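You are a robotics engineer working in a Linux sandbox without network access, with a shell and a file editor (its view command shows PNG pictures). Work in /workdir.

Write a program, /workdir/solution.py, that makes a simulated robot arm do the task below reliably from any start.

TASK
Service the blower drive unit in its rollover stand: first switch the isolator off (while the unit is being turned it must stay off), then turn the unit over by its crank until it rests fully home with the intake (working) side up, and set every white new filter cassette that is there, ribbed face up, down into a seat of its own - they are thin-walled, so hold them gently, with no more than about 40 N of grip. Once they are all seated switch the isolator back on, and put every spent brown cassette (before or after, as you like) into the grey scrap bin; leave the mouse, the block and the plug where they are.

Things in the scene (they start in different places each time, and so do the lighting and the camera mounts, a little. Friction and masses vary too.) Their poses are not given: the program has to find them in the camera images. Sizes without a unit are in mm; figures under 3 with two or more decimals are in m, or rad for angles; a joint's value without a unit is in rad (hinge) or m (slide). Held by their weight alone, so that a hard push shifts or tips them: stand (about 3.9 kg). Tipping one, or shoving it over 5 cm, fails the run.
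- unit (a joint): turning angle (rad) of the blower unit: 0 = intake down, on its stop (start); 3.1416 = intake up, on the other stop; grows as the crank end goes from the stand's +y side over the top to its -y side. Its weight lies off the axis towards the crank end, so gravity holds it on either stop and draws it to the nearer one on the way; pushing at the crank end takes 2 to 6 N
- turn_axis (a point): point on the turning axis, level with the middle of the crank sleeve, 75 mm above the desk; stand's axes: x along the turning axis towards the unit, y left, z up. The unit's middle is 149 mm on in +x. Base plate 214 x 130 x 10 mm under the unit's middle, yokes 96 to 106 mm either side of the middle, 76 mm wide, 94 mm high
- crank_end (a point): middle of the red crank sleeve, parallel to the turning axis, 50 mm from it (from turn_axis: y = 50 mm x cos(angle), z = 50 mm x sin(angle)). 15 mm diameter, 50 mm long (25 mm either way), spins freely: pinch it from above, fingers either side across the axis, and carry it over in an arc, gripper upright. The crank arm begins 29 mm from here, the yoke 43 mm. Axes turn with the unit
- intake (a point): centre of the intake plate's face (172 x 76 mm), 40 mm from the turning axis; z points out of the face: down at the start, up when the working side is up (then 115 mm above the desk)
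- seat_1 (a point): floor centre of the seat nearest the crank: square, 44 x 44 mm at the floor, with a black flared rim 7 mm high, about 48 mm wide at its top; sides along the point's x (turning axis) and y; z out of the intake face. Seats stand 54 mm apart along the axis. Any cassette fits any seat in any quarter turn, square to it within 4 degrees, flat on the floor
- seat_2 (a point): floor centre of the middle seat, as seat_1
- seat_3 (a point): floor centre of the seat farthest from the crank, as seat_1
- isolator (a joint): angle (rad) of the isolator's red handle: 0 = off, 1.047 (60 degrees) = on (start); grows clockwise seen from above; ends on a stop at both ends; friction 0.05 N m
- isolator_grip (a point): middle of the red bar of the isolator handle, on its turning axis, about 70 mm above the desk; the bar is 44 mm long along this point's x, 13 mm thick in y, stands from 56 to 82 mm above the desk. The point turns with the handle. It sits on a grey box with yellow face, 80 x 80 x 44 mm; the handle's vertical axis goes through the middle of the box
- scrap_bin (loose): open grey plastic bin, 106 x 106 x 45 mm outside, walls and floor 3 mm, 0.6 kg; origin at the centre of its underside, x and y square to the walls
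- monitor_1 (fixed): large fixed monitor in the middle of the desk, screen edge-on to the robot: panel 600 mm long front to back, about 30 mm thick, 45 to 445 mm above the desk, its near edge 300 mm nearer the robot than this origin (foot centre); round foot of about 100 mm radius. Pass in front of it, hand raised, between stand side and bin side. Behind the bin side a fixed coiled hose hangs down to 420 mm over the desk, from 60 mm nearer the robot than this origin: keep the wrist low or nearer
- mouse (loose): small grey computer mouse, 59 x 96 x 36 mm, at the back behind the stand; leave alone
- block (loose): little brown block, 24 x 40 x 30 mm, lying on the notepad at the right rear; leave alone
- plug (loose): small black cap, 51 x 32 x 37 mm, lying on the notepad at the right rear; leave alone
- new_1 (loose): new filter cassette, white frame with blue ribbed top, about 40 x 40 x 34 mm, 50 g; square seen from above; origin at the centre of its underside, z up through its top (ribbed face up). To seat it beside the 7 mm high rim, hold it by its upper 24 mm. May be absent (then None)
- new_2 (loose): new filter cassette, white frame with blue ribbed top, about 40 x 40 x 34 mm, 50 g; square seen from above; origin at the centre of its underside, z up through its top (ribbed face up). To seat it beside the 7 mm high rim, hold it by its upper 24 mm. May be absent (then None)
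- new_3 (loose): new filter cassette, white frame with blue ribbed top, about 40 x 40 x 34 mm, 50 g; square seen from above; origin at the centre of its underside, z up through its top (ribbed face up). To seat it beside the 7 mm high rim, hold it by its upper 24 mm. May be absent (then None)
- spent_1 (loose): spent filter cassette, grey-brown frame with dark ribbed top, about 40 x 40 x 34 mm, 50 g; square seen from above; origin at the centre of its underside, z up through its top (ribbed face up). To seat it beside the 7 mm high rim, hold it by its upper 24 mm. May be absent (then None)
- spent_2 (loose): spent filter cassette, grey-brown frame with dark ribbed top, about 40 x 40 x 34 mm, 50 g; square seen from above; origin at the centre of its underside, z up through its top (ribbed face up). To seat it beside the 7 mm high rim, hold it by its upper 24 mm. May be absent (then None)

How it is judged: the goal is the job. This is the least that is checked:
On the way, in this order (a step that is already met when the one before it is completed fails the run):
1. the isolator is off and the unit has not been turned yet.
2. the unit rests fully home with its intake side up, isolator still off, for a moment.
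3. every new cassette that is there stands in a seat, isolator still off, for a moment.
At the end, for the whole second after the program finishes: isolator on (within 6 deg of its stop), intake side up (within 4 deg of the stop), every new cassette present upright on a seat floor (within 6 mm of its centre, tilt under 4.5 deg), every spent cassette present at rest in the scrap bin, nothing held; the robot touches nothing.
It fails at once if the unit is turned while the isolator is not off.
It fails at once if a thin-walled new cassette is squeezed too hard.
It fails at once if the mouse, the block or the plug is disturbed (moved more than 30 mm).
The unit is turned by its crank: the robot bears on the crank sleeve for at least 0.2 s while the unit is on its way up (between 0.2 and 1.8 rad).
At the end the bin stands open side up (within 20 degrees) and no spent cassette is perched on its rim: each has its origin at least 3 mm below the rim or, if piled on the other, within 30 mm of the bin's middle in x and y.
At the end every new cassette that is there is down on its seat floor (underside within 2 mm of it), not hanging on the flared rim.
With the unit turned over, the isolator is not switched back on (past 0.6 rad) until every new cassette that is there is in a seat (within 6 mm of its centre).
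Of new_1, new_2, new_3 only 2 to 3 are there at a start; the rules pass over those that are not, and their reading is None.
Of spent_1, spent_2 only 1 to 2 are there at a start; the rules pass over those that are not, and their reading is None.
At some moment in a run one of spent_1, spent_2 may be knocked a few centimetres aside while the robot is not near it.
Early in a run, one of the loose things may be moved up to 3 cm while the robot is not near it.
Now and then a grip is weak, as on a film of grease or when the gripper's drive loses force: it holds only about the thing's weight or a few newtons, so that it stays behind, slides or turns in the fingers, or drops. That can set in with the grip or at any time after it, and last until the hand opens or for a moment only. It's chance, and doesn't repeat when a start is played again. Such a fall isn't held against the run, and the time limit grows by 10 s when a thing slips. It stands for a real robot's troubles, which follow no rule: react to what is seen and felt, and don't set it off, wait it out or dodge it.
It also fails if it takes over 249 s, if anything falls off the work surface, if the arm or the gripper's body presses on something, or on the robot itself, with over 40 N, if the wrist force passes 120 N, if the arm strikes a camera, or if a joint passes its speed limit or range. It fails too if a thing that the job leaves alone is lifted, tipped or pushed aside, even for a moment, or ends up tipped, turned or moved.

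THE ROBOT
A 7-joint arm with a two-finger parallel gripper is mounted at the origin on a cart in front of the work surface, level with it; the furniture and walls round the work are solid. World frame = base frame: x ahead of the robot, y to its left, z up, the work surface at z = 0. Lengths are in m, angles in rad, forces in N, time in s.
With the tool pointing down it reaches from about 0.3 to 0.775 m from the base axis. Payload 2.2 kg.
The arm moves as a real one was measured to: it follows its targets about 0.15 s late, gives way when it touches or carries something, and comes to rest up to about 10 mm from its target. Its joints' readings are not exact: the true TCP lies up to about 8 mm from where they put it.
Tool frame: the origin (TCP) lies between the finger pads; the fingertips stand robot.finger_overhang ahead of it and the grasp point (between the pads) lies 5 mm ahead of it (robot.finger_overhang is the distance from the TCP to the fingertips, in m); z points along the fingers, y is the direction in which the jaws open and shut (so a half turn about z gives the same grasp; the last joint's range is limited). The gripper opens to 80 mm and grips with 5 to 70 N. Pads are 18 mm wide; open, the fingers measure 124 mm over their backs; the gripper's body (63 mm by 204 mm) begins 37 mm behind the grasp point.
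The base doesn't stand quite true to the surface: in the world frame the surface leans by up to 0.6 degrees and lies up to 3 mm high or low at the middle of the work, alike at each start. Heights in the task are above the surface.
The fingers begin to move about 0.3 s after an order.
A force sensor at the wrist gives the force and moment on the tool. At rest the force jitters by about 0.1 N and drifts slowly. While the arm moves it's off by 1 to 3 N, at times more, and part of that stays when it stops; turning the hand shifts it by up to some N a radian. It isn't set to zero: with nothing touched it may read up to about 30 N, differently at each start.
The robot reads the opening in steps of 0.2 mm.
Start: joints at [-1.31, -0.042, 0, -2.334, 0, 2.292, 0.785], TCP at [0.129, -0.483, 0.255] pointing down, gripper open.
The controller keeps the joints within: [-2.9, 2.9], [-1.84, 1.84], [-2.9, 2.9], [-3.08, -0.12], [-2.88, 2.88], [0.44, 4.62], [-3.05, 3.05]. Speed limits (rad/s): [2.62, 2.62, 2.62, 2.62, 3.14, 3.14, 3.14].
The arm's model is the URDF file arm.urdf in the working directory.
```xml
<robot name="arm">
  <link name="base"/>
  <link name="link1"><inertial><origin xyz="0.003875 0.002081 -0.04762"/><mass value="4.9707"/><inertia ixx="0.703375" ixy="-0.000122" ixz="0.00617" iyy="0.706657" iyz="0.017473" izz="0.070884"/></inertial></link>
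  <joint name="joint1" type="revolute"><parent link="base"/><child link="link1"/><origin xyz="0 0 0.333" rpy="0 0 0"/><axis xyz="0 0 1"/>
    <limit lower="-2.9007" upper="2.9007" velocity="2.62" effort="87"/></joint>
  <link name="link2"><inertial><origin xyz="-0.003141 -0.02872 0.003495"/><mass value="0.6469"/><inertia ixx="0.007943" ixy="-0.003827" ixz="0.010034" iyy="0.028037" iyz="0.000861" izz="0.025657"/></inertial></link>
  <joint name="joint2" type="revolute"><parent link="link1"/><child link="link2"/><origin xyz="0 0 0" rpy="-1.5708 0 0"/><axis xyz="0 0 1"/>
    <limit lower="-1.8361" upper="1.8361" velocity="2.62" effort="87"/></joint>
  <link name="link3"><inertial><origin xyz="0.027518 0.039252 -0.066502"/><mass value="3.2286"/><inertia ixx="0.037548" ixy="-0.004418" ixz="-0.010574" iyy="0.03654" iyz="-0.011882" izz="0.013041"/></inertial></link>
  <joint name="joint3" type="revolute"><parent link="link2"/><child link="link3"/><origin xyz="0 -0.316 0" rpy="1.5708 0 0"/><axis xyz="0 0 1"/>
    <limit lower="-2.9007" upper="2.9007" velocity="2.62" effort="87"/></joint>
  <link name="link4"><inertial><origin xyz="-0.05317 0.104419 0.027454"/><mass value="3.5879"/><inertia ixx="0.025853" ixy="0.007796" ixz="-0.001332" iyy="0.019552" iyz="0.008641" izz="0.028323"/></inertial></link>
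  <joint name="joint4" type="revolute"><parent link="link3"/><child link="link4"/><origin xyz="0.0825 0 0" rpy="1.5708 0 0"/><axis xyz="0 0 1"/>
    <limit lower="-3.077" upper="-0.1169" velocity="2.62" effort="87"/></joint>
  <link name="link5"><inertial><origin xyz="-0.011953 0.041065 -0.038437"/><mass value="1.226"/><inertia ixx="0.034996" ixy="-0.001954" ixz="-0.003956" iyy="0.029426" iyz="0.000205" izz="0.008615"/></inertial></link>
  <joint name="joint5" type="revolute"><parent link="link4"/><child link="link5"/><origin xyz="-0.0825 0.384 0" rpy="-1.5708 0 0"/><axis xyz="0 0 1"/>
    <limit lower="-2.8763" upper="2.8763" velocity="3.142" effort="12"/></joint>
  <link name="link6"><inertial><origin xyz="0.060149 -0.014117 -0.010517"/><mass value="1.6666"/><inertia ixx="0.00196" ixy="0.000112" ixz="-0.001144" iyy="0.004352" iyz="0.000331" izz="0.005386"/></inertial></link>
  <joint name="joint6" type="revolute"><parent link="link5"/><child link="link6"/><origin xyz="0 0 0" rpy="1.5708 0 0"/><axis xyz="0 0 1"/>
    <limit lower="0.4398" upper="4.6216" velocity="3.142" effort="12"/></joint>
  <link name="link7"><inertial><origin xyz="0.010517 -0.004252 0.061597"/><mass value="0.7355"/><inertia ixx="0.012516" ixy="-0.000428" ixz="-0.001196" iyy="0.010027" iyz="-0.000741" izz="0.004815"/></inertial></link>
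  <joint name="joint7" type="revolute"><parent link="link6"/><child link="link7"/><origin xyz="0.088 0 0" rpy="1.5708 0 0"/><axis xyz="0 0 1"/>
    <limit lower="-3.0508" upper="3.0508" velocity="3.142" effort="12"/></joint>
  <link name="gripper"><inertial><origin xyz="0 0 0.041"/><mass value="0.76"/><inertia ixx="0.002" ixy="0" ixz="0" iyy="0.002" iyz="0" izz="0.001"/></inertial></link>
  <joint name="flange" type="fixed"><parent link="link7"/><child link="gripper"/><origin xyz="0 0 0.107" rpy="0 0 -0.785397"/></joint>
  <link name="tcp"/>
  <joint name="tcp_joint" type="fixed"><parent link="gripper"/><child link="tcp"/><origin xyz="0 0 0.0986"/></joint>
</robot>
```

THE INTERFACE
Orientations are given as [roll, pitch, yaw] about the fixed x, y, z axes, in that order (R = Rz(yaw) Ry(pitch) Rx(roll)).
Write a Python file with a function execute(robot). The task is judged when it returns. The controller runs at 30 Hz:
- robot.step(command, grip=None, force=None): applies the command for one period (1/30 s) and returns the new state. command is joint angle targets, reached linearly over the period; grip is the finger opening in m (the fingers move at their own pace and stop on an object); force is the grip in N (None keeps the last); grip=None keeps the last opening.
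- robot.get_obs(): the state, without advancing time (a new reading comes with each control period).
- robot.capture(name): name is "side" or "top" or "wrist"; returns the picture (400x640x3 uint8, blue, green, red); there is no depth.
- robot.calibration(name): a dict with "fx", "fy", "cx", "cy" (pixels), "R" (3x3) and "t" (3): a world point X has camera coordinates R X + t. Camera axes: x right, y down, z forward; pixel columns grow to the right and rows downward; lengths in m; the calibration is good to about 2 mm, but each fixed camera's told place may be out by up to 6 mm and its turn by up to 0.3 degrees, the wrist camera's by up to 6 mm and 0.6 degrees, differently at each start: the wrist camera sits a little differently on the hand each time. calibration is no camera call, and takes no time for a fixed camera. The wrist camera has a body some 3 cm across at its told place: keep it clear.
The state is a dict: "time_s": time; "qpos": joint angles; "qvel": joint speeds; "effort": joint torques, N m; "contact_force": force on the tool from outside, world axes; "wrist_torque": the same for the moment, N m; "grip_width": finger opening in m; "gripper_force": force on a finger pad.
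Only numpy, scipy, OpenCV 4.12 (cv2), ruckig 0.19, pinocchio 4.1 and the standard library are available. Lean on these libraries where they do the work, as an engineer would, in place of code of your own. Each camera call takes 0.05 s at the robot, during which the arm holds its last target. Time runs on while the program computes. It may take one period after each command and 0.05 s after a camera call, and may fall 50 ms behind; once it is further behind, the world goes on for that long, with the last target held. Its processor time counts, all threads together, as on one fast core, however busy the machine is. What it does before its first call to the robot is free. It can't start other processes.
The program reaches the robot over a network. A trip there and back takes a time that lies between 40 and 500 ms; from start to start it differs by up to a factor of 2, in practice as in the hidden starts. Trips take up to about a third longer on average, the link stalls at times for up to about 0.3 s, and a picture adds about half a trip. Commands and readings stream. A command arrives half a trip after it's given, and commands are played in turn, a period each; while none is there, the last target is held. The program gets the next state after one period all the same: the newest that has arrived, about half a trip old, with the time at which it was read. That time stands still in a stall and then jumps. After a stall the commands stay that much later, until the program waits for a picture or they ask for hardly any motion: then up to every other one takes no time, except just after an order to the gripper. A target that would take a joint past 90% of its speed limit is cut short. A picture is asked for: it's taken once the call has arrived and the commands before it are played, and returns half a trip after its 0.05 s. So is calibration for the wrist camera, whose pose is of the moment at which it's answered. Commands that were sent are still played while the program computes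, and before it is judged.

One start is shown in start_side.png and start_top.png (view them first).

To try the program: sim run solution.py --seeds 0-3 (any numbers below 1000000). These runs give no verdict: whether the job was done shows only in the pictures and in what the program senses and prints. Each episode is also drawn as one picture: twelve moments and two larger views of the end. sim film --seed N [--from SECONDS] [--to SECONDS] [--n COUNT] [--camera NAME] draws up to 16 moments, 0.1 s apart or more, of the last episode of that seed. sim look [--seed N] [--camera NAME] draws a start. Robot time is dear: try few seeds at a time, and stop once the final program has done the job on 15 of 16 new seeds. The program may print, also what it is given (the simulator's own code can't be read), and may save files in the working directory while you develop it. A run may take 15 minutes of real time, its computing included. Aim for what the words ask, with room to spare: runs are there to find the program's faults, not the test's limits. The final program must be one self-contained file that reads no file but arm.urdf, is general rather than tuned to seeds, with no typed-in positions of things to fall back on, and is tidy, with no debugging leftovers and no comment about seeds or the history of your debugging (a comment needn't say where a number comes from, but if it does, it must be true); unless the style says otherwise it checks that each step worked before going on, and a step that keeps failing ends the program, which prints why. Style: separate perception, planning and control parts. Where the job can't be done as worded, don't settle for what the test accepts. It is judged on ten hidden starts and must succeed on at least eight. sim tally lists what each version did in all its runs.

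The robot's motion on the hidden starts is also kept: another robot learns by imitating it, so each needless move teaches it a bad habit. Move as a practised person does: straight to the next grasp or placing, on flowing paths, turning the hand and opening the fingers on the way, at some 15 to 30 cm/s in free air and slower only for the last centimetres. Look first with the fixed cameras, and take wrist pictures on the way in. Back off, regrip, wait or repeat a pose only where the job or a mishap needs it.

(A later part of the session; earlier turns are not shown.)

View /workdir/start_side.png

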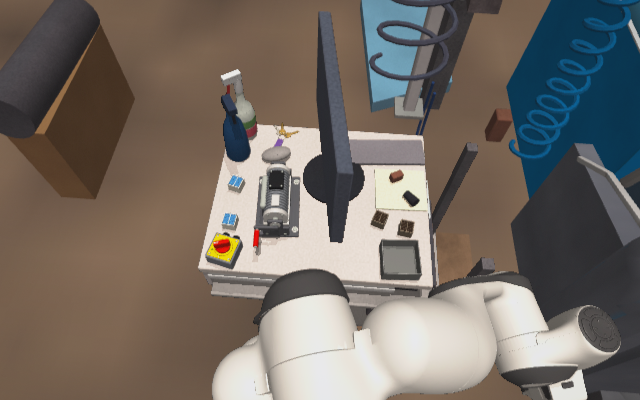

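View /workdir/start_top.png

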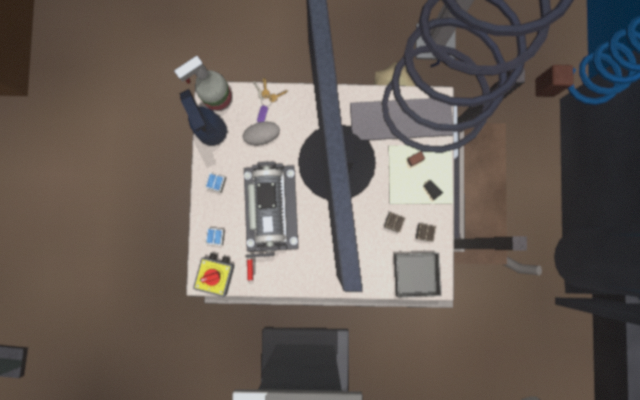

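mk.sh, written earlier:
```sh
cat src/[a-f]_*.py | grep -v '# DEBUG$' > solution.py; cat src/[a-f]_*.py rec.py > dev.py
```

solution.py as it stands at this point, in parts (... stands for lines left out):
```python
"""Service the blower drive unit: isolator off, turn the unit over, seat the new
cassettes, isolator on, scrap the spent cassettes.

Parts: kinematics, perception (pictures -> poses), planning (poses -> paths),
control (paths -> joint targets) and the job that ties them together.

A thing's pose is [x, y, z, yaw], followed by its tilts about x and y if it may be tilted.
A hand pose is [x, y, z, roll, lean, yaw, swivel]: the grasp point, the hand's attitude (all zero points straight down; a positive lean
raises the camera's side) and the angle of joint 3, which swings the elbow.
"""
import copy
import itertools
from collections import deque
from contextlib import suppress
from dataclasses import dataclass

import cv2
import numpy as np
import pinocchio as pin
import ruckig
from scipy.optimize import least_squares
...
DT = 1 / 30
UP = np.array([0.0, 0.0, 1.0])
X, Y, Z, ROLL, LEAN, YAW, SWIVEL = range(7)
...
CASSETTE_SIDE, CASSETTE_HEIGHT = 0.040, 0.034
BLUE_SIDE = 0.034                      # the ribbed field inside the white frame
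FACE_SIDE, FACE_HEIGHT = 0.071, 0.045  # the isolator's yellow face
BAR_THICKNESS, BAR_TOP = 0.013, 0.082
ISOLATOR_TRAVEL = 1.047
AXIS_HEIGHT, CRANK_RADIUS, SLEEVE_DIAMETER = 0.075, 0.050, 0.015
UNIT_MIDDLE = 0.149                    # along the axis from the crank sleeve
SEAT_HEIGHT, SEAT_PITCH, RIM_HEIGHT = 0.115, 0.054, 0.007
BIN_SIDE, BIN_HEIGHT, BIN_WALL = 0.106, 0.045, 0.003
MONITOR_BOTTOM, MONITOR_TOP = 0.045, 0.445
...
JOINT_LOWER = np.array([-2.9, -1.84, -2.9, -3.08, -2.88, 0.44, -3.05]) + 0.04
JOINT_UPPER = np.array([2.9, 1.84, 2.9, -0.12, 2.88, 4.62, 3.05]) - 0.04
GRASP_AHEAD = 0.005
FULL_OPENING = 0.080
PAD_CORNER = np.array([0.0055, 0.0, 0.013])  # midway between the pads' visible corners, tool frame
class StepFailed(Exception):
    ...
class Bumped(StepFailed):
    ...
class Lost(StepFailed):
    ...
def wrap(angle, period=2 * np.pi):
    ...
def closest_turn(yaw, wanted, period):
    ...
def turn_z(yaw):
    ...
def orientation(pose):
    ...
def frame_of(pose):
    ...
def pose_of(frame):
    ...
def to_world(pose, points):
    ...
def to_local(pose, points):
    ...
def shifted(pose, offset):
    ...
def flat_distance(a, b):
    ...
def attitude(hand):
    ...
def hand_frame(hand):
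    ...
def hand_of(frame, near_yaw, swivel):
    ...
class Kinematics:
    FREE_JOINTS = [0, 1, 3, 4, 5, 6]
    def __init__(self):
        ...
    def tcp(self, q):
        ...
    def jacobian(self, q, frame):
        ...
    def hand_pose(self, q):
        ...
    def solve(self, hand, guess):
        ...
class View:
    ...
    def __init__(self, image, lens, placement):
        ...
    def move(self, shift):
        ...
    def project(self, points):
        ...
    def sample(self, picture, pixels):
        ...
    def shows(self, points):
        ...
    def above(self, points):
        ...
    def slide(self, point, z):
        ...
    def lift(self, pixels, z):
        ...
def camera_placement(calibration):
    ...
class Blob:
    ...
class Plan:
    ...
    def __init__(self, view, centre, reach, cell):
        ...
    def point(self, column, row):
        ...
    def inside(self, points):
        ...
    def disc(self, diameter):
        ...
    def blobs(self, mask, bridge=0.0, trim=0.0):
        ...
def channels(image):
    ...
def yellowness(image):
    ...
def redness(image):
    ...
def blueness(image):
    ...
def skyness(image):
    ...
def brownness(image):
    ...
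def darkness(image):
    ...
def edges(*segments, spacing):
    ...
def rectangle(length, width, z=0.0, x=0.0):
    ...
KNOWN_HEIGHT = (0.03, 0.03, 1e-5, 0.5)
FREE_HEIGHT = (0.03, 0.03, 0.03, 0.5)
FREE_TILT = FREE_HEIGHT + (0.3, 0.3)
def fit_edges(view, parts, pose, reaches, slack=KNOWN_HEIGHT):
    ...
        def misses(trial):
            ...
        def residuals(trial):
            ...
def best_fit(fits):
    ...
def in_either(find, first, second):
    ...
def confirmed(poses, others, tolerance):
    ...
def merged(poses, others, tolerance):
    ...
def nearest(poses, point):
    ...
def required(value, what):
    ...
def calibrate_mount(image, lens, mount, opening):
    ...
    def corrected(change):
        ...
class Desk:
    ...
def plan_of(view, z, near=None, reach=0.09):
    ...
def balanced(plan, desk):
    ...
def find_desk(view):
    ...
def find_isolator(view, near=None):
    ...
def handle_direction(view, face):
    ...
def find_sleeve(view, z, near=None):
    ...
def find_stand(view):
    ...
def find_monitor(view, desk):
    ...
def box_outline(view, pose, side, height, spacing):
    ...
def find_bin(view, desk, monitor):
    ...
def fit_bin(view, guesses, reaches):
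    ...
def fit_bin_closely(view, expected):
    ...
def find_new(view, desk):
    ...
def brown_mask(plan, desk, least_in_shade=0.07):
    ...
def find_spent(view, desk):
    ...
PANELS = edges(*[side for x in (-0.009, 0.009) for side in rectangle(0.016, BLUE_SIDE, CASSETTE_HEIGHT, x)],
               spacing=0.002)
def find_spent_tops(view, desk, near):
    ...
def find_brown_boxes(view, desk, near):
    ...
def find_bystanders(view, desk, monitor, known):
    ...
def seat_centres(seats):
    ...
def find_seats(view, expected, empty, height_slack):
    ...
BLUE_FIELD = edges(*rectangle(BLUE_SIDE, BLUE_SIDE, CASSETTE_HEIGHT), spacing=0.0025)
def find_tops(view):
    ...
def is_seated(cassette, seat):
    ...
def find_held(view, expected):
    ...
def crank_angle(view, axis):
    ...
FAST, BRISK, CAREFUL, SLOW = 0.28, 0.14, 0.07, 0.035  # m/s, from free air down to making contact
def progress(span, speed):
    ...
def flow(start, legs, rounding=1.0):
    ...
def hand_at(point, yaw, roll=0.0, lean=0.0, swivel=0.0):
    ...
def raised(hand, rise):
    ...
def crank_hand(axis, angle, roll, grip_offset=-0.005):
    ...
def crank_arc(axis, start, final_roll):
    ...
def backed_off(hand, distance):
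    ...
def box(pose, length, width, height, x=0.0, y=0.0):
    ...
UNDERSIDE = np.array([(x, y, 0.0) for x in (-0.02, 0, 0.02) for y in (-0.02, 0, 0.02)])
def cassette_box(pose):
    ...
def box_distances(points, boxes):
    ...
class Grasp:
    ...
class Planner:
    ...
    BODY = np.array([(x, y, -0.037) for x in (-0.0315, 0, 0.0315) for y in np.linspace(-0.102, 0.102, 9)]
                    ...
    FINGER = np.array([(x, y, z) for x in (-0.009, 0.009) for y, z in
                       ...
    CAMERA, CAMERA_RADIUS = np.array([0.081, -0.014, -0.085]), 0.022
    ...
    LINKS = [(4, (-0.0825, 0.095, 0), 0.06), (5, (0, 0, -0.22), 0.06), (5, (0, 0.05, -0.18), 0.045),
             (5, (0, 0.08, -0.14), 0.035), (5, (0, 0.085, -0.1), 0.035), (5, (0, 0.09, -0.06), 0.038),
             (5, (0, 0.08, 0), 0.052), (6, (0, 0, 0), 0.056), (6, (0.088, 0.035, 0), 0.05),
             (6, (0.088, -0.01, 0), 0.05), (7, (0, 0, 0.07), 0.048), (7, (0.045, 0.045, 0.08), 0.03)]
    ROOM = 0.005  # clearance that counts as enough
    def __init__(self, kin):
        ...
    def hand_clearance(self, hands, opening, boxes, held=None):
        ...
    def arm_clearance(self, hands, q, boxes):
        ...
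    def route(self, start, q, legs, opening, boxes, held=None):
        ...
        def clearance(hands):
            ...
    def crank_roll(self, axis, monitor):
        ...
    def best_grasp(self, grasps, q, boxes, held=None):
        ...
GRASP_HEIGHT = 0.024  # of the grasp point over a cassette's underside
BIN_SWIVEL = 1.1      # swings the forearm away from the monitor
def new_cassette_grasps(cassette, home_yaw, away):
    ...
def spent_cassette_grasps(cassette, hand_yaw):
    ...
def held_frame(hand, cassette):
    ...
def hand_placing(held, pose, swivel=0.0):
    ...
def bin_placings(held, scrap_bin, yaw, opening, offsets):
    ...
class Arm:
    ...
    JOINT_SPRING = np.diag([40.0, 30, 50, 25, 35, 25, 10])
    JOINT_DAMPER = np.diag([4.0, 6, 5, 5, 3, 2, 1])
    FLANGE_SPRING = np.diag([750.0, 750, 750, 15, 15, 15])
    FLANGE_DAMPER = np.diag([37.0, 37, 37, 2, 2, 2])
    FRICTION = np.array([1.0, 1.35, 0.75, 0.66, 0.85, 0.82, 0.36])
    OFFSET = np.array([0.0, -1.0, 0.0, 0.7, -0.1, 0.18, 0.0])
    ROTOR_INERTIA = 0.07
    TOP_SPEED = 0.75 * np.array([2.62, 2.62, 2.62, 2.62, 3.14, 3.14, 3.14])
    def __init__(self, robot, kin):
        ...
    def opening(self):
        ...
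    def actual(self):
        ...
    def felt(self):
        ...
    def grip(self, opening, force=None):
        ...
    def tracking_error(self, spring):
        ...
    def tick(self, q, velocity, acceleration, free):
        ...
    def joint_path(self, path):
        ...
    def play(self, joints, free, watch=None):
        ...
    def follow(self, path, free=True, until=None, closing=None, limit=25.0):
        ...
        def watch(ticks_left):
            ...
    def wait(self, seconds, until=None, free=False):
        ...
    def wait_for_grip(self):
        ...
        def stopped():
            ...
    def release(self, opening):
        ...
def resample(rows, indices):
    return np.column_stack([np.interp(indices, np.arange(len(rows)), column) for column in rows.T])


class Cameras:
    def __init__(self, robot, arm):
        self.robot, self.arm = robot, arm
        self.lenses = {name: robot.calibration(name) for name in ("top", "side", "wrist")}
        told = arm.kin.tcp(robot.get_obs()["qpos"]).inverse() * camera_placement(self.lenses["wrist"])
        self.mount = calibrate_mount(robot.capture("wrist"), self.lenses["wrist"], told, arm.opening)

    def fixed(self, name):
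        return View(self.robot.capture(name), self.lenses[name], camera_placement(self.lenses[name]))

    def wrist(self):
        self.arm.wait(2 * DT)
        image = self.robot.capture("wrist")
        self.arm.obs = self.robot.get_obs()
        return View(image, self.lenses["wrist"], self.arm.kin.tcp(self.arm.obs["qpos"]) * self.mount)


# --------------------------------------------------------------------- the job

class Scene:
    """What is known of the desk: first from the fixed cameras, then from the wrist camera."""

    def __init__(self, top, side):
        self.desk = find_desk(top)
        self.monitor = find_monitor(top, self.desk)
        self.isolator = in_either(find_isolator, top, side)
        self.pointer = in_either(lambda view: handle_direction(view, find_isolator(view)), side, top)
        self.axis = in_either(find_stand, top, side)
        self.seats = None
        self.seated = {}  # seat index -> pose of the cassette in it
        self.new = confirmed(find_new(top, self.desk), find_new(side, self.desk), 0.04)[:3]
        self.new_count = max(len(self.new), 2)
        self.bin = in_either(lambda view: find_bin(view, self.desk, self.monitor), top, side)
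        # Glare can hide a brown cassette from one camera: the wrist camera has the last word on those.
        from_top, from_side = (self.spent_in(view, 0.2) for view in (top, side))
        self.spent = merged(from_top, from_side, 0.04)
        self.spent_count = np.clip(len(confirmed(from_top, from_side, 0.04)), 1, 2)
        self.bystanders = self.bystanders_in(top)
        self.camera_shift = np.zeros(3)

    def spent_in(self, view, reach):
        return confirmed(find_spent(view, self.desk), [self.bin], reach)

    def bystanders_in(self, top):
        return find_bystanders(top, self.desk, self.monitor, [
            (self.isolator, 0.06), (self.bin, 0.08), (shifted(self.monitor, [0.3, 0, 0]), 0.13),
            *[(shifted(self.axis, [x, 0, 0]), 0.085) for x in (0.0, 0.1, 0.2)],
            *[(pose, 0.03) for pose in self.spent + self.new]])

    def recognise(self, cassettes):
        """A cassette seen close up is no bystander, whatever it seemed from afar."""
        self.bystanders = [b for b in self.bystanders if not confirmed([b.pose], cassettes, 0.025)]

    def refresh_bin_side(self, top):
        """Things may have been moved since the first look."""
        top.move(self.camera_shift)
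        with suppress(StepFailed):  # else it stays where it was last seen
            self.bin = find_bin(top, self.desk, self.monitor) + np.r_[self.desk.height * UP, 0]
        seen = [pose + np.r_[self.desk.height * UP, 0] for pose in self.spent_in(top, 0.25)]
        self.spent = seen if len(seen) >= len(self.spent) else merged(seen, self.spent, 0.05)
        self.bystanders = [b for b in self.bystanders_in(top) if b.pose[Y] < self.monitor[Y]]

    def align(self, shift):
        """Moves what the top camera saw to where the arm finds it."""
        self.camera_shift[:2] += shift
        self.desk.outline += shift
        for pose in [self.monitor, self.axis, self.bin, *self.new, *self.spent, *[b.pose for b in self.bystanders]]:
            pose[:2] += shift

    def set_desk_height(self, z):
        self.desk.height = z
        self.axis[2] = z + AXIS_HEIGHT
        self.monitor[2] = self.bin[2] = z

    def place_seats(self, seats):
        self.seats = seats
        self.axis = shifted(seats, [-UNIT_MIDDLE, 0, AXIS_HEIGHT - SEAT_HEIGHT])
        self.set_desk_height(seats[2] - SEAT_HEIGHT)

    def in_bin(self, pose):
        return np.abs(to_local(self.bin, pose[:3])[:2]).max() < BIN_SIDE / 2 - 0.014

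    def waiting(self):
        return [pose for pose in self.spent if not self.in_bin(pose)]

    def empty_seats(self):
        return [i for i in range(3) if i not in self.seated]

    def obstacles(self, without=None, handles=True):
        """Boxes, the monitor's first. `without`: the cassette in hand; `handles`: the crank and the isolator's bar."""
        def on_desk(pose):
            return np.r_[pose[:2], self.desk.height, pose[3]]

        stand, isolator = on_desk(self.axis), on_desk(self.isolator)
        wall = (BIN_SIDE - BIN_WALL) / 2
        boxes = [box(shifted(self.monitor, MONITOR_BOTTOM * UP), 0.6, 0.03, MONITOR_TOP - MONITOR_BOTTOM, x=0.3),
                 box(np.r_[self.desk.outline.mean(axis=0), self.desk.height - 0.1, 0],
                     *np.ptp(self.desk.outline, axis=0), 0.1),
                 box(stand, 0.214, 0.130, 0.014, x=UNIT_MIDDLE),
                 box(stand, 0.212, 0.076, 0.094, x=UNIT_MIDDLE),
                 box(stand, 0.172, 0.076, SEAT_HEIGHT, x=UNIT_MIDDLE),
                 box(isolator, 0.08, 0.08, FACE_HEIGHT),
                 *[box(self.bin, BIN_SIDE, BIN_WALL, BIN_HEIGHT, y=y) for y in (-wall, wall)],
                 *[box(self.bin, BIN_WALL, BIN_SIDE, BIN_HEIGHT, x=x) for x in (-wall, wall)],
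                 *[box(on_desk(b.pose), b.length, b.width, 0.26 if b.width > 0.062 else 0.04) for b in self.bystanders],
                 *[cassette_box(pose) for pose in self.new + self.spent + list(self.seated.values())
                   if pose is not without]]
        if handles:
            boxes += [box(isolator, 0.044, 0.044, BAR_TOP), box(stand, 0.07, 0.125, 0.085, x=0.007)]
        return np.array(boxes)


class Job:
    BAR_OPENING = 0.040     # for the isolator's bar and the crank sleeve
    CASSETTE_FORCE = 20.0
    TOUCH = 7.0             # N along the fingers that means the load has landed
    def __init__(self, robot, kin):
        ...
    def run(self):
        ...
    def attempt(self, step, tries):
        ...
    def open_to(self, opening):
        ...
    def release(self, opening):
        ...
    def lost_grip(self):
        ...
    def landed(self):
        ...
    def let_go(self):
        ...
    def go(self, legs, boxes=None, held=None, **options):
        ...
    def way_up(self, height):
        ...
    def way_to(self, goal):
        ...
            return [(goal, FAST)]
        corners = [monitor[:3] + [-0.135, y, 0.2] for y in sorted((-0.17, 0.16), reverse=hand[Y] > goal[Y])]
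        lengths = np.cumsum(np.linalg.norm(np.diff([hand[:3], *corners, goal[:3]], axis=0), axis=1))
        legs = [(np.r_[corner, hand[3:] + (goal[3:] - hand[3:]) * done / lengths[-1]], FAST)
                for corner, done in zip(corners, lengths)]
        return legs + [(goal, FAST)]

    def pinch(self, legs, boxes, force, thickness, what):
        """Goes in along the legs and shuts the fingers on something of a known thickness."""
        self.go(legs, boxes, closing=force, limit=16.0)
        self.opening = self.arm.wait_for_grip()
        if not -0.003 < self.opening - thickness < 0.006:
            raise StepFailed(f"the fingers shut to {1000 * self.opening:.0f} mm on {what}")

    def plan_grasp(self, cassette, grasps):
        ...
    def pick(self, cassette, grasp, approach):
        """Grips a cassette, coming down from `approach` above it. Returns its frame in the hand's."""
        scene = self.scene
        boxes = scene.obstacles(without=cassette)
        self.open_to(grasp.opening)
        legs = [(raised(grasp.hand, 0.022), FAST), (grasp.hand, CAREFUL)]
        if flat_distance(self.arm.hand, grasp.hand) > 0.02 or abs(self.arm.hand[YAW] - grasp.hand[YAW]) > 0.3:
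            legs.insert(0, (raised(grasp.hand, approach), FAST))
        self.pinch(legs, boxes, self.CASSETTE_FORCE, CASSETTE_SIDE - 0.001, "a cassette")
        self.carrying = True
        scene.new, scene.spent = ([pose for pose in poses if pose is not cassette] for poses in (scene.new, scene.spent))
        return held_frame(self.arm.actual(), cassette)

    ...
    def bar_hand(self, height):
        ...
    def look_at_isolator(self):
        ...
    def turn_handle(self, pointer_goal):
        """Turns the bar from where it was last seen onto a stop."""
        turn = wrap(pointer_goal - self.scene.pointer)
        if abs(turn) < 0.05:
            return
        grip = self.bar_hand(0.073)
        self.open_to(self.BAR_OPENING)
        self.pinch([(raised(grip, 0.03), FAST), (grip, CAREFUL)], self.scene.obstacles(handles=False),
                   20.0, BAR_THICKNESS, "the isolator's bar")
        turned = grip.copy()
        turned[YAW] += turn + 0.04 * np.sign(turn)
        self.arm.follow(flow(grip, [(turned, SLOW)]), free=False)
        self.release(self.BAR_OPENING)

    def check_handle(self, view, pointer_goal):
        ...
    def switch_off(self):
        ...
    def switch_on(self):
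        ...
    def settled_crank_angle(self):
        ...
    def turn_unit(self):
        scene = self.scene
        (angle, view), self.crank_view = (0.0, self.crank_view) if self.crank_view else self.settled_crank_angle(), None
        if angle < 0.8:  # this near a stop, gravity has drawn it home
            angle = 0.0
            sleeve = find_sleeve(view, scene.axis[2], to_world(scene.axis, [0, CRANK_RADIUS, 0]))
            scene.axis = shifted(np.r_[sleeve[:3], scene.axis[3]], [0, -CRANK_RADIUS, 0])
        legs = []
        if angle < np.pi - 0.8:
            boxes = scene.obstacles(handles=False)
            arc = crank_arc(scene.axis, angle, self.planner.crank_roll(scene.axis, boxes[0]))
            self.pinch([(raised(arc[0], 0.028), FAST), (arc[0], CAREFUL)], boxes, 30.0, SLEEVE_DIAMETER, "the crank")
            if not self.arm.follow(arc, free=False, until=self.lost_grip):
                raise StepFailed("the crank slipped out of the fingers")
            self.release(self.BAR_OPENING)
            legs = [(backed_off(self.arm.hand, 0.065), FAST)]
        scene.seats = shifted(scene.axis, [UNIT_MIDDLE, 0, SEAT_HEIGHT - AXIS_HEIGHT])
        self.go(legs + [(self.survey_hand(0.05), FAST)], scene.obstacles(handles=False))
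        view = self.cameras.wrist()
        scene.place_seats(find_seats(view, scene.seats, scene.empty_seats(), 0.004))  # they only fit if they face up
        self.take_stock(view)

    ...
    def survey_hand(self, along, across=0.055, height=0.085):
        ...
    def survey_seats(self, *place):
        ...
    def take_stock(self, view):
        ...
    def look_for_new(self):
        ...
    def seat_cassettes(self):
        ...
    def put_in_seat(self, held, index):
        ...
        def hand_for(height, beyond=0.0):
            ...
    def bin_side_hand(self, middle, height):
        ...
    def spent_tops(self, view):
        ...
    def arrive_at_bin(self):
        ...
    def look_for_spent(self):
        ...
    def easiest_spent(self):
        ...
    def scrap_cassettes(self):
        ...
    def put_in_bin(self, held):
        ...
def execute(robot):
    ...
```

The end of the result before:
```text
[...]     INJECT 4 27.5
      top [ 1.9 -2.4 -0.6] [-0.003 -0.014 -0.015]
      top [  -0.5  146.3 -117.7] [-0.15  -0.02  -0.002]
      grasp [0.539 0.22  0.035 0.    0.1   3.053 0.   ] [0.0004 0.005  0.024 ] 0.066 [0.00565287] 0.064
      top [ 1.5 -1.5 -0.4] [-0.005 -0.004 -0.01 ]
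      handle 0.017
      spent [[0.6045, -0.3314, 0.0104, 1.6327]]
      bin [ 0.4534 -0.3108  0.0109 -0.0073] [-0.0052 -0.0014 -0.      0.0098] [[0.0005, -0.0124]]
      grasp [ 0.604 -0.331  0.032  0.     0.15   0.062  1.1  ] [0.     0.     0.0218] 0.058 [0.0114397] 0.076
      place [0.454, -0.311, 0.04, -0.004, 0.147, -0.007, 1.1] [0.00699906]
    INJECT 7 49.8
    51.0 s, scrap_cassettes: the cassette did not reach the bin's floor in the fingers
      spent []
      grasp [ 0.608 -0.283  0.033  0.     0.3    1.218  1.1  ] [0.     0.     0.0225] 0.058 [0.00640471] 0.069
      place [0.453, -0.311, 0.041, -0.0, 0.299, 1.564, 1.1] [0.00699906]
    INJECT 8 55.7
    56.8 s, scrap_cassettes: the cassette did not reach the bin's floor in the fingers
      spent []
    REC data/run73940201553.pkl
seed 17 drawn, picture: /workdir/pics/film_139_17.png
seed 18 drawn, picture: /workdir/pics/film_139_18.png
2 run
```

```bash
cd /workdir && python -c "
import cv2,numpy as np; cv2.imwrite('pics/a.png',np.vstack([cv2.imread(f'pics/film_139_{s}.png')[675:] for s in (17,18)]))"
```

View /workdir/pics/a.png

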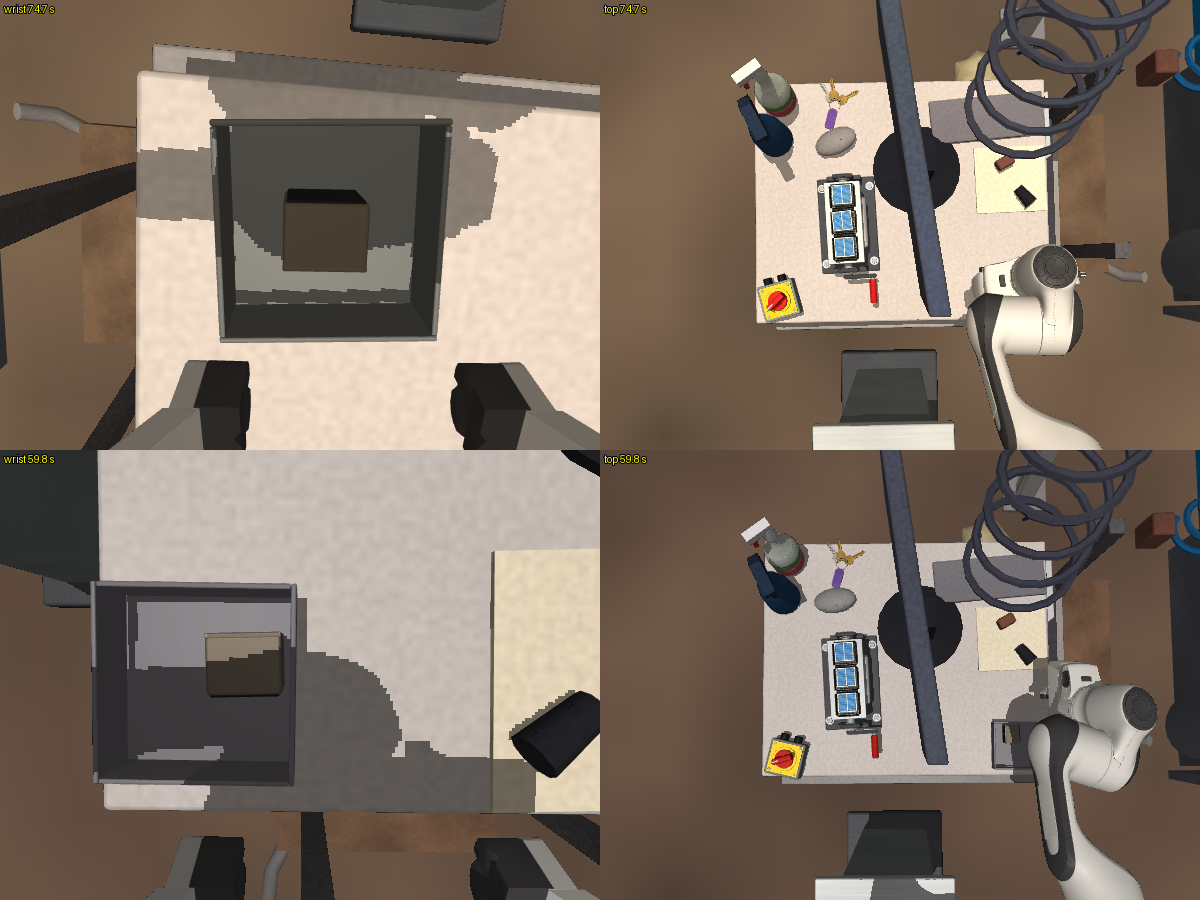

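```bash
cd /workdir && python - <<'E'
def sub(f,a,b):
    s=open(f).read(); assert s.count(a)==1,(f,a,s.count(a)); open(f,'w').write(s.replace(a,b))
f='src/f_job.py'
sub(f,'''force, thickness, what):
        """Goes in along the legs and shuts the fingers on something of a known thickness."""''','''force, what, *thicknesses):
        """Goes in along the legs and shuts the fingers on something that has one of the thicknesses."""''')
sub(f,'if not -0.003 < self.opening - thickness < 0.006:','if not any(-0.004 < self.opening - thickness < 0.0055 for thickness in thicknesses):')
sub(f,'self.CASSETTE_FORCE, CASSETTE_SIDE - 0.001, "a cassette")','self.CASSETTE_FORCE, "a cassette", CASSETTE_SIDE, CASSETTE_HEIGHT)')
sub(f,'''20.0, BAR_THICKNESS, "the isolator's bar")''','''self.BAR_FORCE, "the isolator's bar", BAR_THICKNESS)''')
sub(f,'''boxes, 30.0, SLEEVE_DIAMETER, "the crank")''','''boxes,
                       self.CRANK_FORCE, "the crank", SLEEVE_DIAMETER)''')
sub(f,'''    CASSETTE_FORCE = 20.0
''','''    BAR_FORCE, CRANK_FORCE, CASSETTE_FORCE = 20.0, 30.0, 20.0
''')
sub(f,'''        (angle, view), self.crank_view = (0.0, self.crank_view) if self.crank_view else self.settled_crank_angle(), None
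''','''        angle, view = (0.0, self.crank_view) if self.crank_view else self.settled_crank_angle()
        self.crank_view = None
''')
sub('src/a_head.py','''A hand pose is [x, y, z, roll, lean, yaw, swivel]: the grasp point, the hand's attitude (all zero points straight down; a positive lean
raises the camera's side) and the angle of joint 3, which swings the elbow.''','''A hand pose is [x, y, z, roll, lean, yaw, swivel]: the grasp point, the hand's attitude (all zero
points straight down; a positive lean raises the camera's side) and the angle of joint 3, which
swings the elbow.''')
E
sh mk.sh; awk 'length>120{print FILENAME":"FNR": "$0}' solution.py; python - <<'E'
import ast,re,collections
s=open('solution.py').read(); t=ast.parse(s)
names=set()
for n in ast.walk(t):
    if isinstance(n,(ast.FunctionDef,ast.ClassDef)): names.add(n.name)
    if isinstance(n,ast.Name) and isinstance(n.ctx,ast.Store): names.add(n.id)
    if isinstance(n,ast.Attribute) and isinstance(n.ctx,ast.Store): names.add(n.attr)
    if isinstance(n,ast.alias): names.add(n.asname or n.name)
print([n for n in names if len(re.findall(r'\b'+n+r'\b',s))<2])
for f in ast.walk(t):
    if isinstance(f,ast.FunctionDef):
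        st={n.id for n in ast.walk(f) if isinstance(n,ast.Name) and isinstance(n.ctx,ast.Store)}|{a.arg for a in f.args.args}
        ld={n.id for n in ast.walk(f) if isinstance(n,ast.Name) and isinstance(n.ctx,ast.Load)}
        if st-ld-{'_','self'}: print(f.name,st-ld)
E
sed -n '/^class Job/,$p' solution.py
```

```text
solution.py:561:     return fit_bin(view, [shifted(expected, [x, y, 0]) for x in (0, -0.008, 0.008) for y in (0, -0.008, 0.008)], (10, 3))
solution.py:624:         scores[:, np.linalg.norm(middles - middles[index], axis=1) * plan.cell < (0.033 if support > 0.65 else 0.004)] = 0
solution.py:676:     scores = np.nan_to_num(view.sample(pale, view.project(to_world(pose, marks[:, :3] + shifts[:, None])))) @ marks[:, 3]
solution.py:682:     pose, supports = fit_edges(view, [(rims, dark, 0.2), (slots, dark, 0.2)], pose, (3, 1.5), (0.03, 0.03, height_slack / 2, 0.02))
solution.py:1340:         scene.new, scene.spent = ([pose for pose in poses if pose is not cassette] for poses in (scene.new, scene.spent))
solution.py:1348:         return hand_at(scene.isolator[:3] + (height - FACE_HEIGHT) * UP, closest_turn(scene.pointer, 0.8 * np.pi, np.pi))
solution.py:1486:         for along, across, height in ((0.03, 0.055, 0.085), (-0.03, 0.055, 0.085), (0.02, 0.02, 0.16), (0.02, 0.12, 0.16)):
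solution.py:1487:             if len(scene.seated) == scene.new_count or (self.in_sight and len(scene.new) + len(scene.seated) == scene.new_count):
solution.py:1564:         self.go(self.way_up(0.12) + self.way_to(self.bin_side_hand((places.min(axis=0) + places.max(axis=0)) / 2, 0.16)))
solution.py:1601:                 options.append((cassette, self.plan_grasp(cassette, spent_cassette_grasps(cassette, self.arm.hand[YAW]))))
['target_position', 'current_position', 'execute', 'max_jerk']
blueness {'g'}
brownness {'g'}
class Job:
    BAR_OPENING = 0.040     # for the isolator's bar and the crank sleeve
    BAR_FORCE, CRANK_FORCE, CASSETTE_FORCE = 20.0, 30.0, 20.0
    TOUCH = 7.0             # N along the fingers that means the load has landed

    def __init__(self, robot, kin):
        self.planner = Planner(kin)
        self.arm = Arm(robot, kin)
        self.cameras = Cameras(robot, self.arm)
        self.scene = Scene(self.cameras.fixed("top"), self.cameras.fixed("side"))
        self.opening = FULL_OPENING
        self.carrying = False
        self.off_yaw = None      # the pointer's direction on the off stop
        self.crank_view = None   # a fresh picture of the crank, if there is one
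        self.in_sight = []       # loose new cassettes in the last picture
        self.scrapped = 0

    def run(self):
        self.attempt(self.switch_off, 4)
        self.attempt(self.turn_unit, 4)
        self.attempt(self.seat_cassettes, 8)
        self.attempt(self.switch_on, 4)
        self.attempt(self.scrap_cassettes, 6)

    def attempt(self, step, tries):
        for tries_left in reversed(range(tries)):
            try:
                return step()
            except Lost:
                raise
            except StepFailed as trouble:
                print(f"{self.arm.obs['time_s']:.1f} s, {step.__name__}: {trouble}")
                self.let_go()
                if isinstance(trouble, Bumped):
                    self.planner.link_margin += 0.006
                if not tries_left:
                    raise StepFailed(f"{step.__name__} keeps failing: {trouble}") from trouble

    # Moving and gripping.

    def open_to(self, opening):
        self.opening = opening
        self.arm.grip(opening)

    def release(self, opening):
        self.opening, self.carrying = opening, False
        self.arm.release(opening)

    def lost_grip(self):
        return self.arm.opening < self.opening - 0.008

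    def landed(self):
        return self.arm.felt()[2] < -self.TOUCH

    def let_go(self):
        """Frees the hand after a mishap; a cassette that is still held is first set down."""
        if self.carrying and not self.lost_grip():
            down = raised(self.arm.hand, self.scene.desk.height + GRASP_HEIGHT - self.arm.hand[Z])
            self.arm.follow(flow(self.arm.hand, [(down, SLOW)]), until=self.landed, limit=np.inf)
        if self.arm.opening > 0.004 and self.arm.obs["gripper_force"] > 0.5:
            self.release(min(FULL_OPENING, self.arm.opening + 0.014))
        self.carrying = False

    def go(self, legs, boxes=None, held=None, **options):
        boxes = self.scene.obstacles() if boxes is None else boxes
        path = self.planner.route(self.arm.hand, self.arm.q, legs, self.opening, boxes, held)
        return self.arm.follow(path, **options)

    def way_up(self, height):
        """Legs straight up to a height over the desk, if the hand is below it."""
        rise = self.scene.desk.height + height - self.arm.hand[Z]
        return [(raised(self.arm.hand, rise), FAST)] if rise > 0.005 else []

    def way_to(self, goal):
        """Legs to a raised pose, round the monitor's near edge if it lies between."""
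        hand, monitor = self.arm.hand, self.scene.monitor
        if (hand[Y] > monitor[Y]) == (goal[Y] > monitor[Y]):
            return [(goal, FAST)]
        corners = [monitor[:3] + [-0.135, y, 0.2] for y in sorted((-0.17, 0.16), reverse=hand[Y] > goal[Y])]
        lengths = np.cumsum(np.linalg.norm(np.diff([hand[:3], *corners, goal[:3]], axis=0), axis=1))
        legs = [(np.r_[corner, hand[3:] + (goal[3:] - hand[3:]) * done / lengths[-1]], FAST)
                for corner, done in zip(corners, lengths)]
        return legs + [(goal, FAST)]

    def pinch(self, legs, boxes, force, what, *thicknesses):
        """Goes in along the legs and shuts the fingers on something that has one of the thicknesses."""
        self.go(legs, boxes, closing=force, limit=16.0)
        self.opening = self.arm.wait_for_grip()
        if not any(-0.004 < self.opening - thickness < 0.0055 for thickness in thicknesses):
            raise StepFailed(f"the fingers shut to {1000 * self.opening:.0f} mm on {what}")

    def plan_grasp(self, cassette, grasps):
        return self.planner.best_grasp(grasps, self.arm.q, self.scene.obstacles(without=cassette))

    def pick(self, cassette, grasp, approach):
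        """Grips a cassette, coming down from `approach` above it. Returns its frame in the hand's."""
        scene = self.scene
        boxes = scene.obstacles(without=cassette)
        self.open_to(grasp.opening)
        legs = [(raised(grasp.hand, 0.022), FAST), (grasp.hand, CAREFUL)]
        if flat_distance(self.arm.hand, grasp.hand) > 0.02 or abs(self.arm.hand[YAW] - grasp.hand[YAW]) > 0.3:
            legs.insert(0, (raised(grasp.hand, approach), FAST))
        self.pinch(legs, boxes, self.CASSETTE_FORCE, "a cassette", CASSETTE_SIDE, CASSETTE_HEIGHT)
        self.carrying = True
        scene.new, scene.spent = ([pose for pose in poses if pose is not cassette] for poses in (scene.new, scene.spent))
        return held_frame(self.arm.actual(), cassette)

    # The isolator.

    def bar_hand(self, height):
        """Over the isolator with the jaws across its bar, the camera on the robot's side."""
        scene = self.scene
        return hand_at(scene.isolator[:3] + (height - FACE_HEIGHT) * UP, closest_turn(scene.pointer, 0.8 * np.pi, np.pi))

    def look_at_isolator(self):
        scene = self.scene
        self.open_to(self.BAR_OPENING)
        self.go(self.way_up(0.12) + self.way_to(self.bar_hand(0.145)), scene.obstacles(handles=False))
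        view = self.cameras.wrist()
        face = find_isolator(view, scene.isolator)
        scene.align(face[:2] - scene.isolator[:2])
        scene.set_desk_height(face[2] - FACE_HEIGHT)
        scene.isolator, scene.pointer = face, handle_direction(view, face)

    def turn_handle(self, pointer_goal):
        """Turns the bar from where it was last seen onto a stop."""
        turn = wrap(pointer_goal - self.scene.pointer)
        if abs(turn) < 0.05:
            return
        grip = self.bar_hand(0.073)
        self.open_to(self.BAR_OPENING)
        self.pinch([(raised(grip, 0.03), FAST), (grip, CAREFUL)], self.scene.obstacles(handles=False),
                   self.BAR_FORCE, "the isolator's bar", BAR_THICKNESS)
        turned = grip.copy()
        turned[YAW] += turn + 0.04 * np.sign(turn)
        self.arm.follow(flow(grip, [(turned, SLOW)]), free=False)
        self.release(self.BAR_OPENING)

    def check_handle(self, view, pointer_goal):
        self.scene.pointer = handle_direction(view, find_isolator(view, self.scene.isolator))
        miss = abs(wrap(self.scene.pointer - pointer_goal))
        if miss > 0.08:
            raise StepFailed(f"the isolator stands {np.degrees(miss):.0f} degrees short of its stop")

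    def switch_off(self):
        scene = self.scene
        self.look_at_isolator()
        if self.off_yaw is None:
            self.off_yaw = closest_turn(scene.isolator[3], scene.pointer + ISOLATOR_TRAVEL, np.pi / 2)
        self.turn_handle(self.off_yaw)
        # Half way to the crank, one picture shows both the handle and the sleeve.
        sleeve = to_world(scene.axis, [0, CRANK_RADIUS, 0])
        between = np.r_[(sleeve[:2] + scene.isolator[:2]) / 2, scene.desk.height + 0.15]
        self.go(self.way_up(0.115) + [(hand_at(between, scene.axis[3] + np.pi, lean=0.1), FAST)],
                scene.obstacles(handles=False))
        self.crank_view = self.cameras.wrist()
        self.check_handle(self.crank_view, self.off_yaw)

    def switch_on(self):
        scene = self.scene
        on_yaw = self.off_yaw - ISOLATOR_TRAVEL
        if flat_distance(self.arm.hand, scene.isolator) < 0.04:
            self.look_at_isolator()
        self.turn_handle(on_yaw)
        self.go(self.way_up(0.15) or [(self.arm.hand, FAST)], scene.obstacles(handles=False))
        self.check_handle(self.cameras.wrist(), on_yaw)

    # The crank.

    def settled_crank_angle(self):
        """After a mishap: rises over the crank and watches until the unit lies still."""
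        scene = self.scene
        self.open_to(self.BAR_OPENING)
        over = hand_at(to_world(scene.axis, [0, 0.025, 0.115]), scene.axis[3] + np.pi, lean=0.15)
        self.go(self.way_up(0.16) + [(over, FAST)], scene.obstacles(handles=False))
        previous = np.inf
        for _ in range(10):
            view = self.cameras.wrist()
            angle = crank_angle(view, scene.axis)
            if abs(angle - previous) < 0.03:
                break
            previous = angle
            self.arm.wait(0.4)
        return angle, view

    def turn_unit(self):
        scene = self.scene
        angle, view = (0.0, self.crank_view) if self.crank_view else self.settled_crank_angle()
        self.crank_view = None
        if angle < 0.8:  # this near a stop, gravity has drawn it home
            angle = 0.0
            sleeve = find_sleeve(view, scene.axis[2], to_world(scene.axis, [0, CRANK_RADIUS, 0]))
            scene.axis = shifted(np.r_[sleeve[:3], scene.axis[3]], [0, -CRANK_RADIUS, 0])
        legs = []
        if angle < np.pi - 0.8:
            boxes = scene.obstacles(handles=False)
            arc = crank_arc(scene.axis, angle, self.planner.crank_roll(scene.axis, boxes[0]))
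            self.pinch([(raised(arc[0], 0.028), FAST), (arc[0], CAREFUL)], boxes,
                       self.CRANK_FORCE, "the crank", SLEEVE_DIAMETER)
            if not self.arm.follow(arc, free=False, until=self.lost_grip):
                raise StepFailed("the crank slipped out of the fingers")
            self.release(self.BAR_OPENING)
            legs = [(backed_off(self.arm.hand, 0.065), FAST)]
        scene.seats = shifted(scene.axis, [UNIT_MIDDLE, 0, SEAT_HEIGHT - AXIS_HEIGHT])
        self.go(legs + [(self.survey_hand(0.05), FAST)], scene.obstacles(handles=False))
        view = self.cameras.wrist()
        scene.place_seats(find_seats(view, scene.seats, scene.empty_seats(), 0.004))  # they only fit if they face up
        self.take_stock(view)

    # The new cassettes.

    def survey_hand(self, along, across=0.055, height=0.085):
        """Between the unit and the row of cassettes, where the camera sees both."""
        seats = self.scene.seats
        return hand_at(to_world(seats, [along, across, height]), seats[3] + np.pi, lean=0.15)

    def survey_seats(self, *place):
        self.go(self.way_up(0.175) + [(self.survey_hand(*place), FAST)])
        self.take_stock(self.cameras.wrist())

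    def take_stock(self, view):
        """Notes which new cassettes stand in a seat, and where the others are."""
        scene = self.scene
        tops = [top for top in find_tops(view) if top[2] > scene.desk.height - 0.015]
        seats = seat_centres(scene.seats)
        in_view = [i for i in range(3) if view.shows(to_world(seats[i], BLUE_FIELD[0] * [1.15, 1.15, 1])).all()]
        for i in in_view:
            scene.seated.pop(i, None)
        self.in_sight = []
        for top in tops:
            index = min(range(3), key=lambda i: flat_distance(top, seats[i]))
            if is_seated(top, seats[index]):
                scene.seated[index] = top
            elif abs(top[2] - scene.desk.height) < 0.015 and np.hypot(*top[4:]) < 0.1:
                face = view.slide(to_world(top, CASSETTE_HEIGHT * UP), scene.desk.height + CASSETTE_HEIGHT)
                self.in_sight.append(np.r_[face - CASSETTE_HEIGHT * UP, top[3]])
            else:
                self.in_sight.append(top)
        scene.recognise(self.in_sight)
        scene.new_count = min(max(scene.new_count, len(scene.seated) + len(self.in_sight)), 3)
        scene.new = merged(self.in_sight, scene.new, 0.04)[:scene.new_count - len(scene.seated)]

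    def look_for_new(self):
        """After a mishap: looks from where the hand is, then from ever better places."""
        scene = self.scene
        self.open_to(0.07)
        if self.arm.hand[Z] < scene.desk.height + 0.125:
            self.go(self.way_up(0.135))
        if abs(to_local(scene.seats, self.arm.hand[:3])[1]) > 0.1:
            self.take_stock(self.cameras.wrist())
        for along, across, height in ((0.03, 0.055, 0.085), (-0.03, 0.055, 0.085), (0.02, 0.02, 0.16), (0.02, 0.12, 0.16)):
            if len(scene.seated) == scene.new_count or (self.in_sight and len(scene.new) + len(scene.seated) == scene.new_count):
                return
            self.survey_seats(along, across, height)
        if not self.in_sight and len(scene.seated) < scene.new_count:
            raise Lost("a new cassette is nowhere to be seen ribbed face up")

    def seat_cassettes(self):
        scene = self.scene
        while len(scene.seated) < scene.new_count:
            if not self.in_sight:
                self.look_for_new()
                continue
            cassette = max(self.in_sight, key=lambda pose: (pose[2] > scene.desk.height + 0.05, pose[X]))
            self.in_sight = []
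            # The far seats come first, so that the camera keeps the empty ones in view.
            before = len(scene.seated)
            index = scene.empty_seats()[scene.new_count - before - 1]
            away = turn_z(scene.seats[3])[:, 1] * np.sign(to_local(scene.seats, cassette[:3])[1])
            grasp = self.plan_grasp(cassette, new_cassette_grasps(cassette, scene.seats[3] + np.pi, away))
            held = self.pick(cassette, grasp, 0.115 if cassette[2] < scene.desk.height + 0.05 else 0.05)
            self.put_in_seat(held, index)
            self.survey_seats((index - 1) * SEAT_PITCH + 0.02)
            if len(scene.seated) <= before:
                raise StepFailed("the cassette does not stand in its seat")

    def put_in_seat(self, held, index):
        scene = self.scene
        seats = scene.seats

        def hand_for(height, beyond=0.0):
            return hand_placing(held, shifted(seat_centres(seats)[index], [beyond, 0, height]) + [0, 0, 0, np.pi])

        hover = hand_for(0.046, beyond=0.008)  # a little beyond the seat, so that the camera sees into it
        legs = self.way_up(hover[Z] - scene.desk.height - 0.012) + [(hover, FAST)]
        for _ in range(3):
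            if not self.go(legs, held=held, until=self.lost_grip):
                raise StepFailed("the cassette slipped out of the fingers")
            view = self.cameras.wrist()
            hand = hand_frame(self.arm.actual())
            if self.lost_grip():
                raise StepFailed("the cassette slipped out of the fingers")
            try:
                seen = find_held(view, pose_of(hand * held))
                held = hand.inverse() * frame_of(seen)
                seats = find_seats(view.above(to_world(seen, UNDERSIDE)), scene.seats, scene.empty_seats(), 0.002)
            except StepFailed as trouble:
                print(f"{trouble}; going by feel")
            self.arm.follow(flow(self.arm.hand, [(hand_for(0.013), BRISK), (hand_for(0.0), SLOW)], 0.6),
                            until=lambda: self.landed() or self.lost_grip())
            self.arm.wait(0.2)
            if self.lost_grip():
                break
            if self.arm.actual()[Z] - hand_for(0.0)[Z] < 0.005:
                scene.place_seats(np.r_[seats[:2], scene.seats[2], seats[3]])  # it went in, so that is where they are
                break
            legs = [(hand_for(0.046, beyond=0.008), BRISK)]  # it stands on the rim
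        self.release(0.058)
        scene.seated[index] = seat_centres(scene.seats)[index]

    # The spent cassettes.

    def bin_side_hand(self, middle, height):
        """Where the camera sees the desk round `middle`."""
        scene = self.scene
        return hand_at((middle[0], min(middle[1] - 0.04, scene.monitor[Y] - 0.17), scene.desk.height + height),
                       np.pi / 2, lean=0.3, swivel=BIN_SWIVEL)

    def spent_tops(self, view):
        tops = find_spent_tops(view, self.scene.desk, view.lift([[320, 200]], self.scene.desk.height)[0])
        self.scene.recognise(tops)
        return tops

    def arrive_at_bin(self):
        scene = self.scene
        scene.refresh_bin_side(self.cameras.fixed("top"))
        places = np.array([scene.bin] + scene.spent)[:, :2]
        self.open_to(0.058)
        self.go(self.way_up(0.12) + self.way_to(self.bin_side_hand((places.min(axis=0) + places.max(axis=0)) / 2, 0.16)))
        view = self.cameras.wrist()
        tops = self.spent_tops(view)
        shifts = [top[:2] - nearest(scene.spent, top)[:2] for top in tops if scene.spent]
        shifts = [shift for shift in shifts if np.linalg.norm(shift) < 0.02]
        if shifts:
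            scene.align(np.mean(shifts, axis=0))
        try:
            scene.bin = fit_bin_closely(view, scene.bin)
        except StepFailed as trouble:
            print(f"{trouble} closely; going by the top camera")
        scene.spent = tops
        scene.spent_count = min(max(scene.spent_count, len(tops)), 2)

    def look_for_spent(self):
        """After a mishap: looks over a wider patch, also for a cassette that has fallen on its side."""
        scene = self.scene
        self.open_to(0.058)
        for offset, height in (([0.07, 0.01], 0.17), ([0.09, 0.05], 0.22), ([0.06, -0.04], 0.22)):
            middle = scene.bin[:2] + offset
            self.go(self.way_up(0.09) + [(self.bin_side_hand(middle, height), FAST)])
            view = self.cameras.wrist()
            scene.spent = self.spent_tops(view)
            for pose in find_brown_boxes(view, scene.desk, middle):
                if (len(scene.spent) < scene.spent_count and all(flat_distance(pose, top) > 0.03 for top in scene.spent)
                        and all(flat_distance(pose, b.pose) > 0.035 for b in scene.bystanders)):
                    scene.spent.append(pose)
            self.scrapped = max(self.scrapped, len(scene.spent) - len(scene.waiting()))
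            if scene.waiting() or self.scrapped >= scene.spent_count:
                return
        raise Lost("a spent cassette is nowhere to be seen")

    def easiest_spent(self):
        """The waiting cassette with the best grasp, and that grasp."""
        options = []
        for cassette in self.scene.waiting():
            try:
                options.append((cassette, self.plan_grasp(cassette, spent_cassette_grasps(cassette, self.arm.hand[YAW]))))
            except StepFailed:
                continue
        if not options:
            raise StepFailed("there is no room to grasp a spent cassette")
        return min(options, key=lambda option: option[1].cost)

    def scrap_cassettes(self):
        scene = self.scene
        if self.arm.hand[Y] > scene.monitor[Y]:
            self.arrive_at_bin()
        else:
            self.look_for_spent()
        while scene.waiting() or self.scrapped < scene.spent_count:
            if not scene.waiting():
                self.look_for_spent()
                continue
            self.put_in_bin(self.pick(*self.easiest_spent(), approach=0.07))
            # One picture on the way out: from over the next cassette, or else from over the bin.
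            hand = self.easiest_spent()[1].hand if scene.waiting() else self.arm.hand
            self.go(self.way_up(0.085) + [(backed_off(raised(hand, 0.055), 0.065), FAST)])
            view = self.cameras.wrist()
            scene.spent = merged(self.spent_tops(view), [pose for pose in scene.spent if scene.in_bin(pose)], 0.03)
            self.scrapped = len(scene.spent) - len(scene.waiting())

    def put_in_bin(self, held):
        scene = self.scene
        offsets = [0.0] if scene.spent_count == 1 else [-0.0235, 0.0235, -0.0255, 0.0255]
        placing = self.planner.best_grasp(bin_placings(held, scene.bin, self.arm.hand[YAW], 0.051, offsets),
                                          self.arm.q, scene.obstacles(), held)
        above = raised(placing.hand, BIN_HEIGHT + 0.012)
        self.go(self.way_up(above[Z] - scene.desk.height) + [(above, FAST), (placing.hand, 0.1)], held=held,
                until=lambda: self.lost_grip() or self.landed())
        self.arm.wait(0.1)
        if self.lost_grip() or self.arm.actual()[Z] - placing.hand[Z] > 0.025:
            raise StepFailed("the cassette did not reach the bin's floor in the fingers")
        self.release(placing.opening)
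        scene.spent.append(pose_of(hand_frame(placing.hand) * held)[:4])


def execute(robot):
    kin = Kinematics()
    try:
        Job(robot, kin).run()
    except StepFailed as trouble:
        print(f"Stopped: {trouble}")
```

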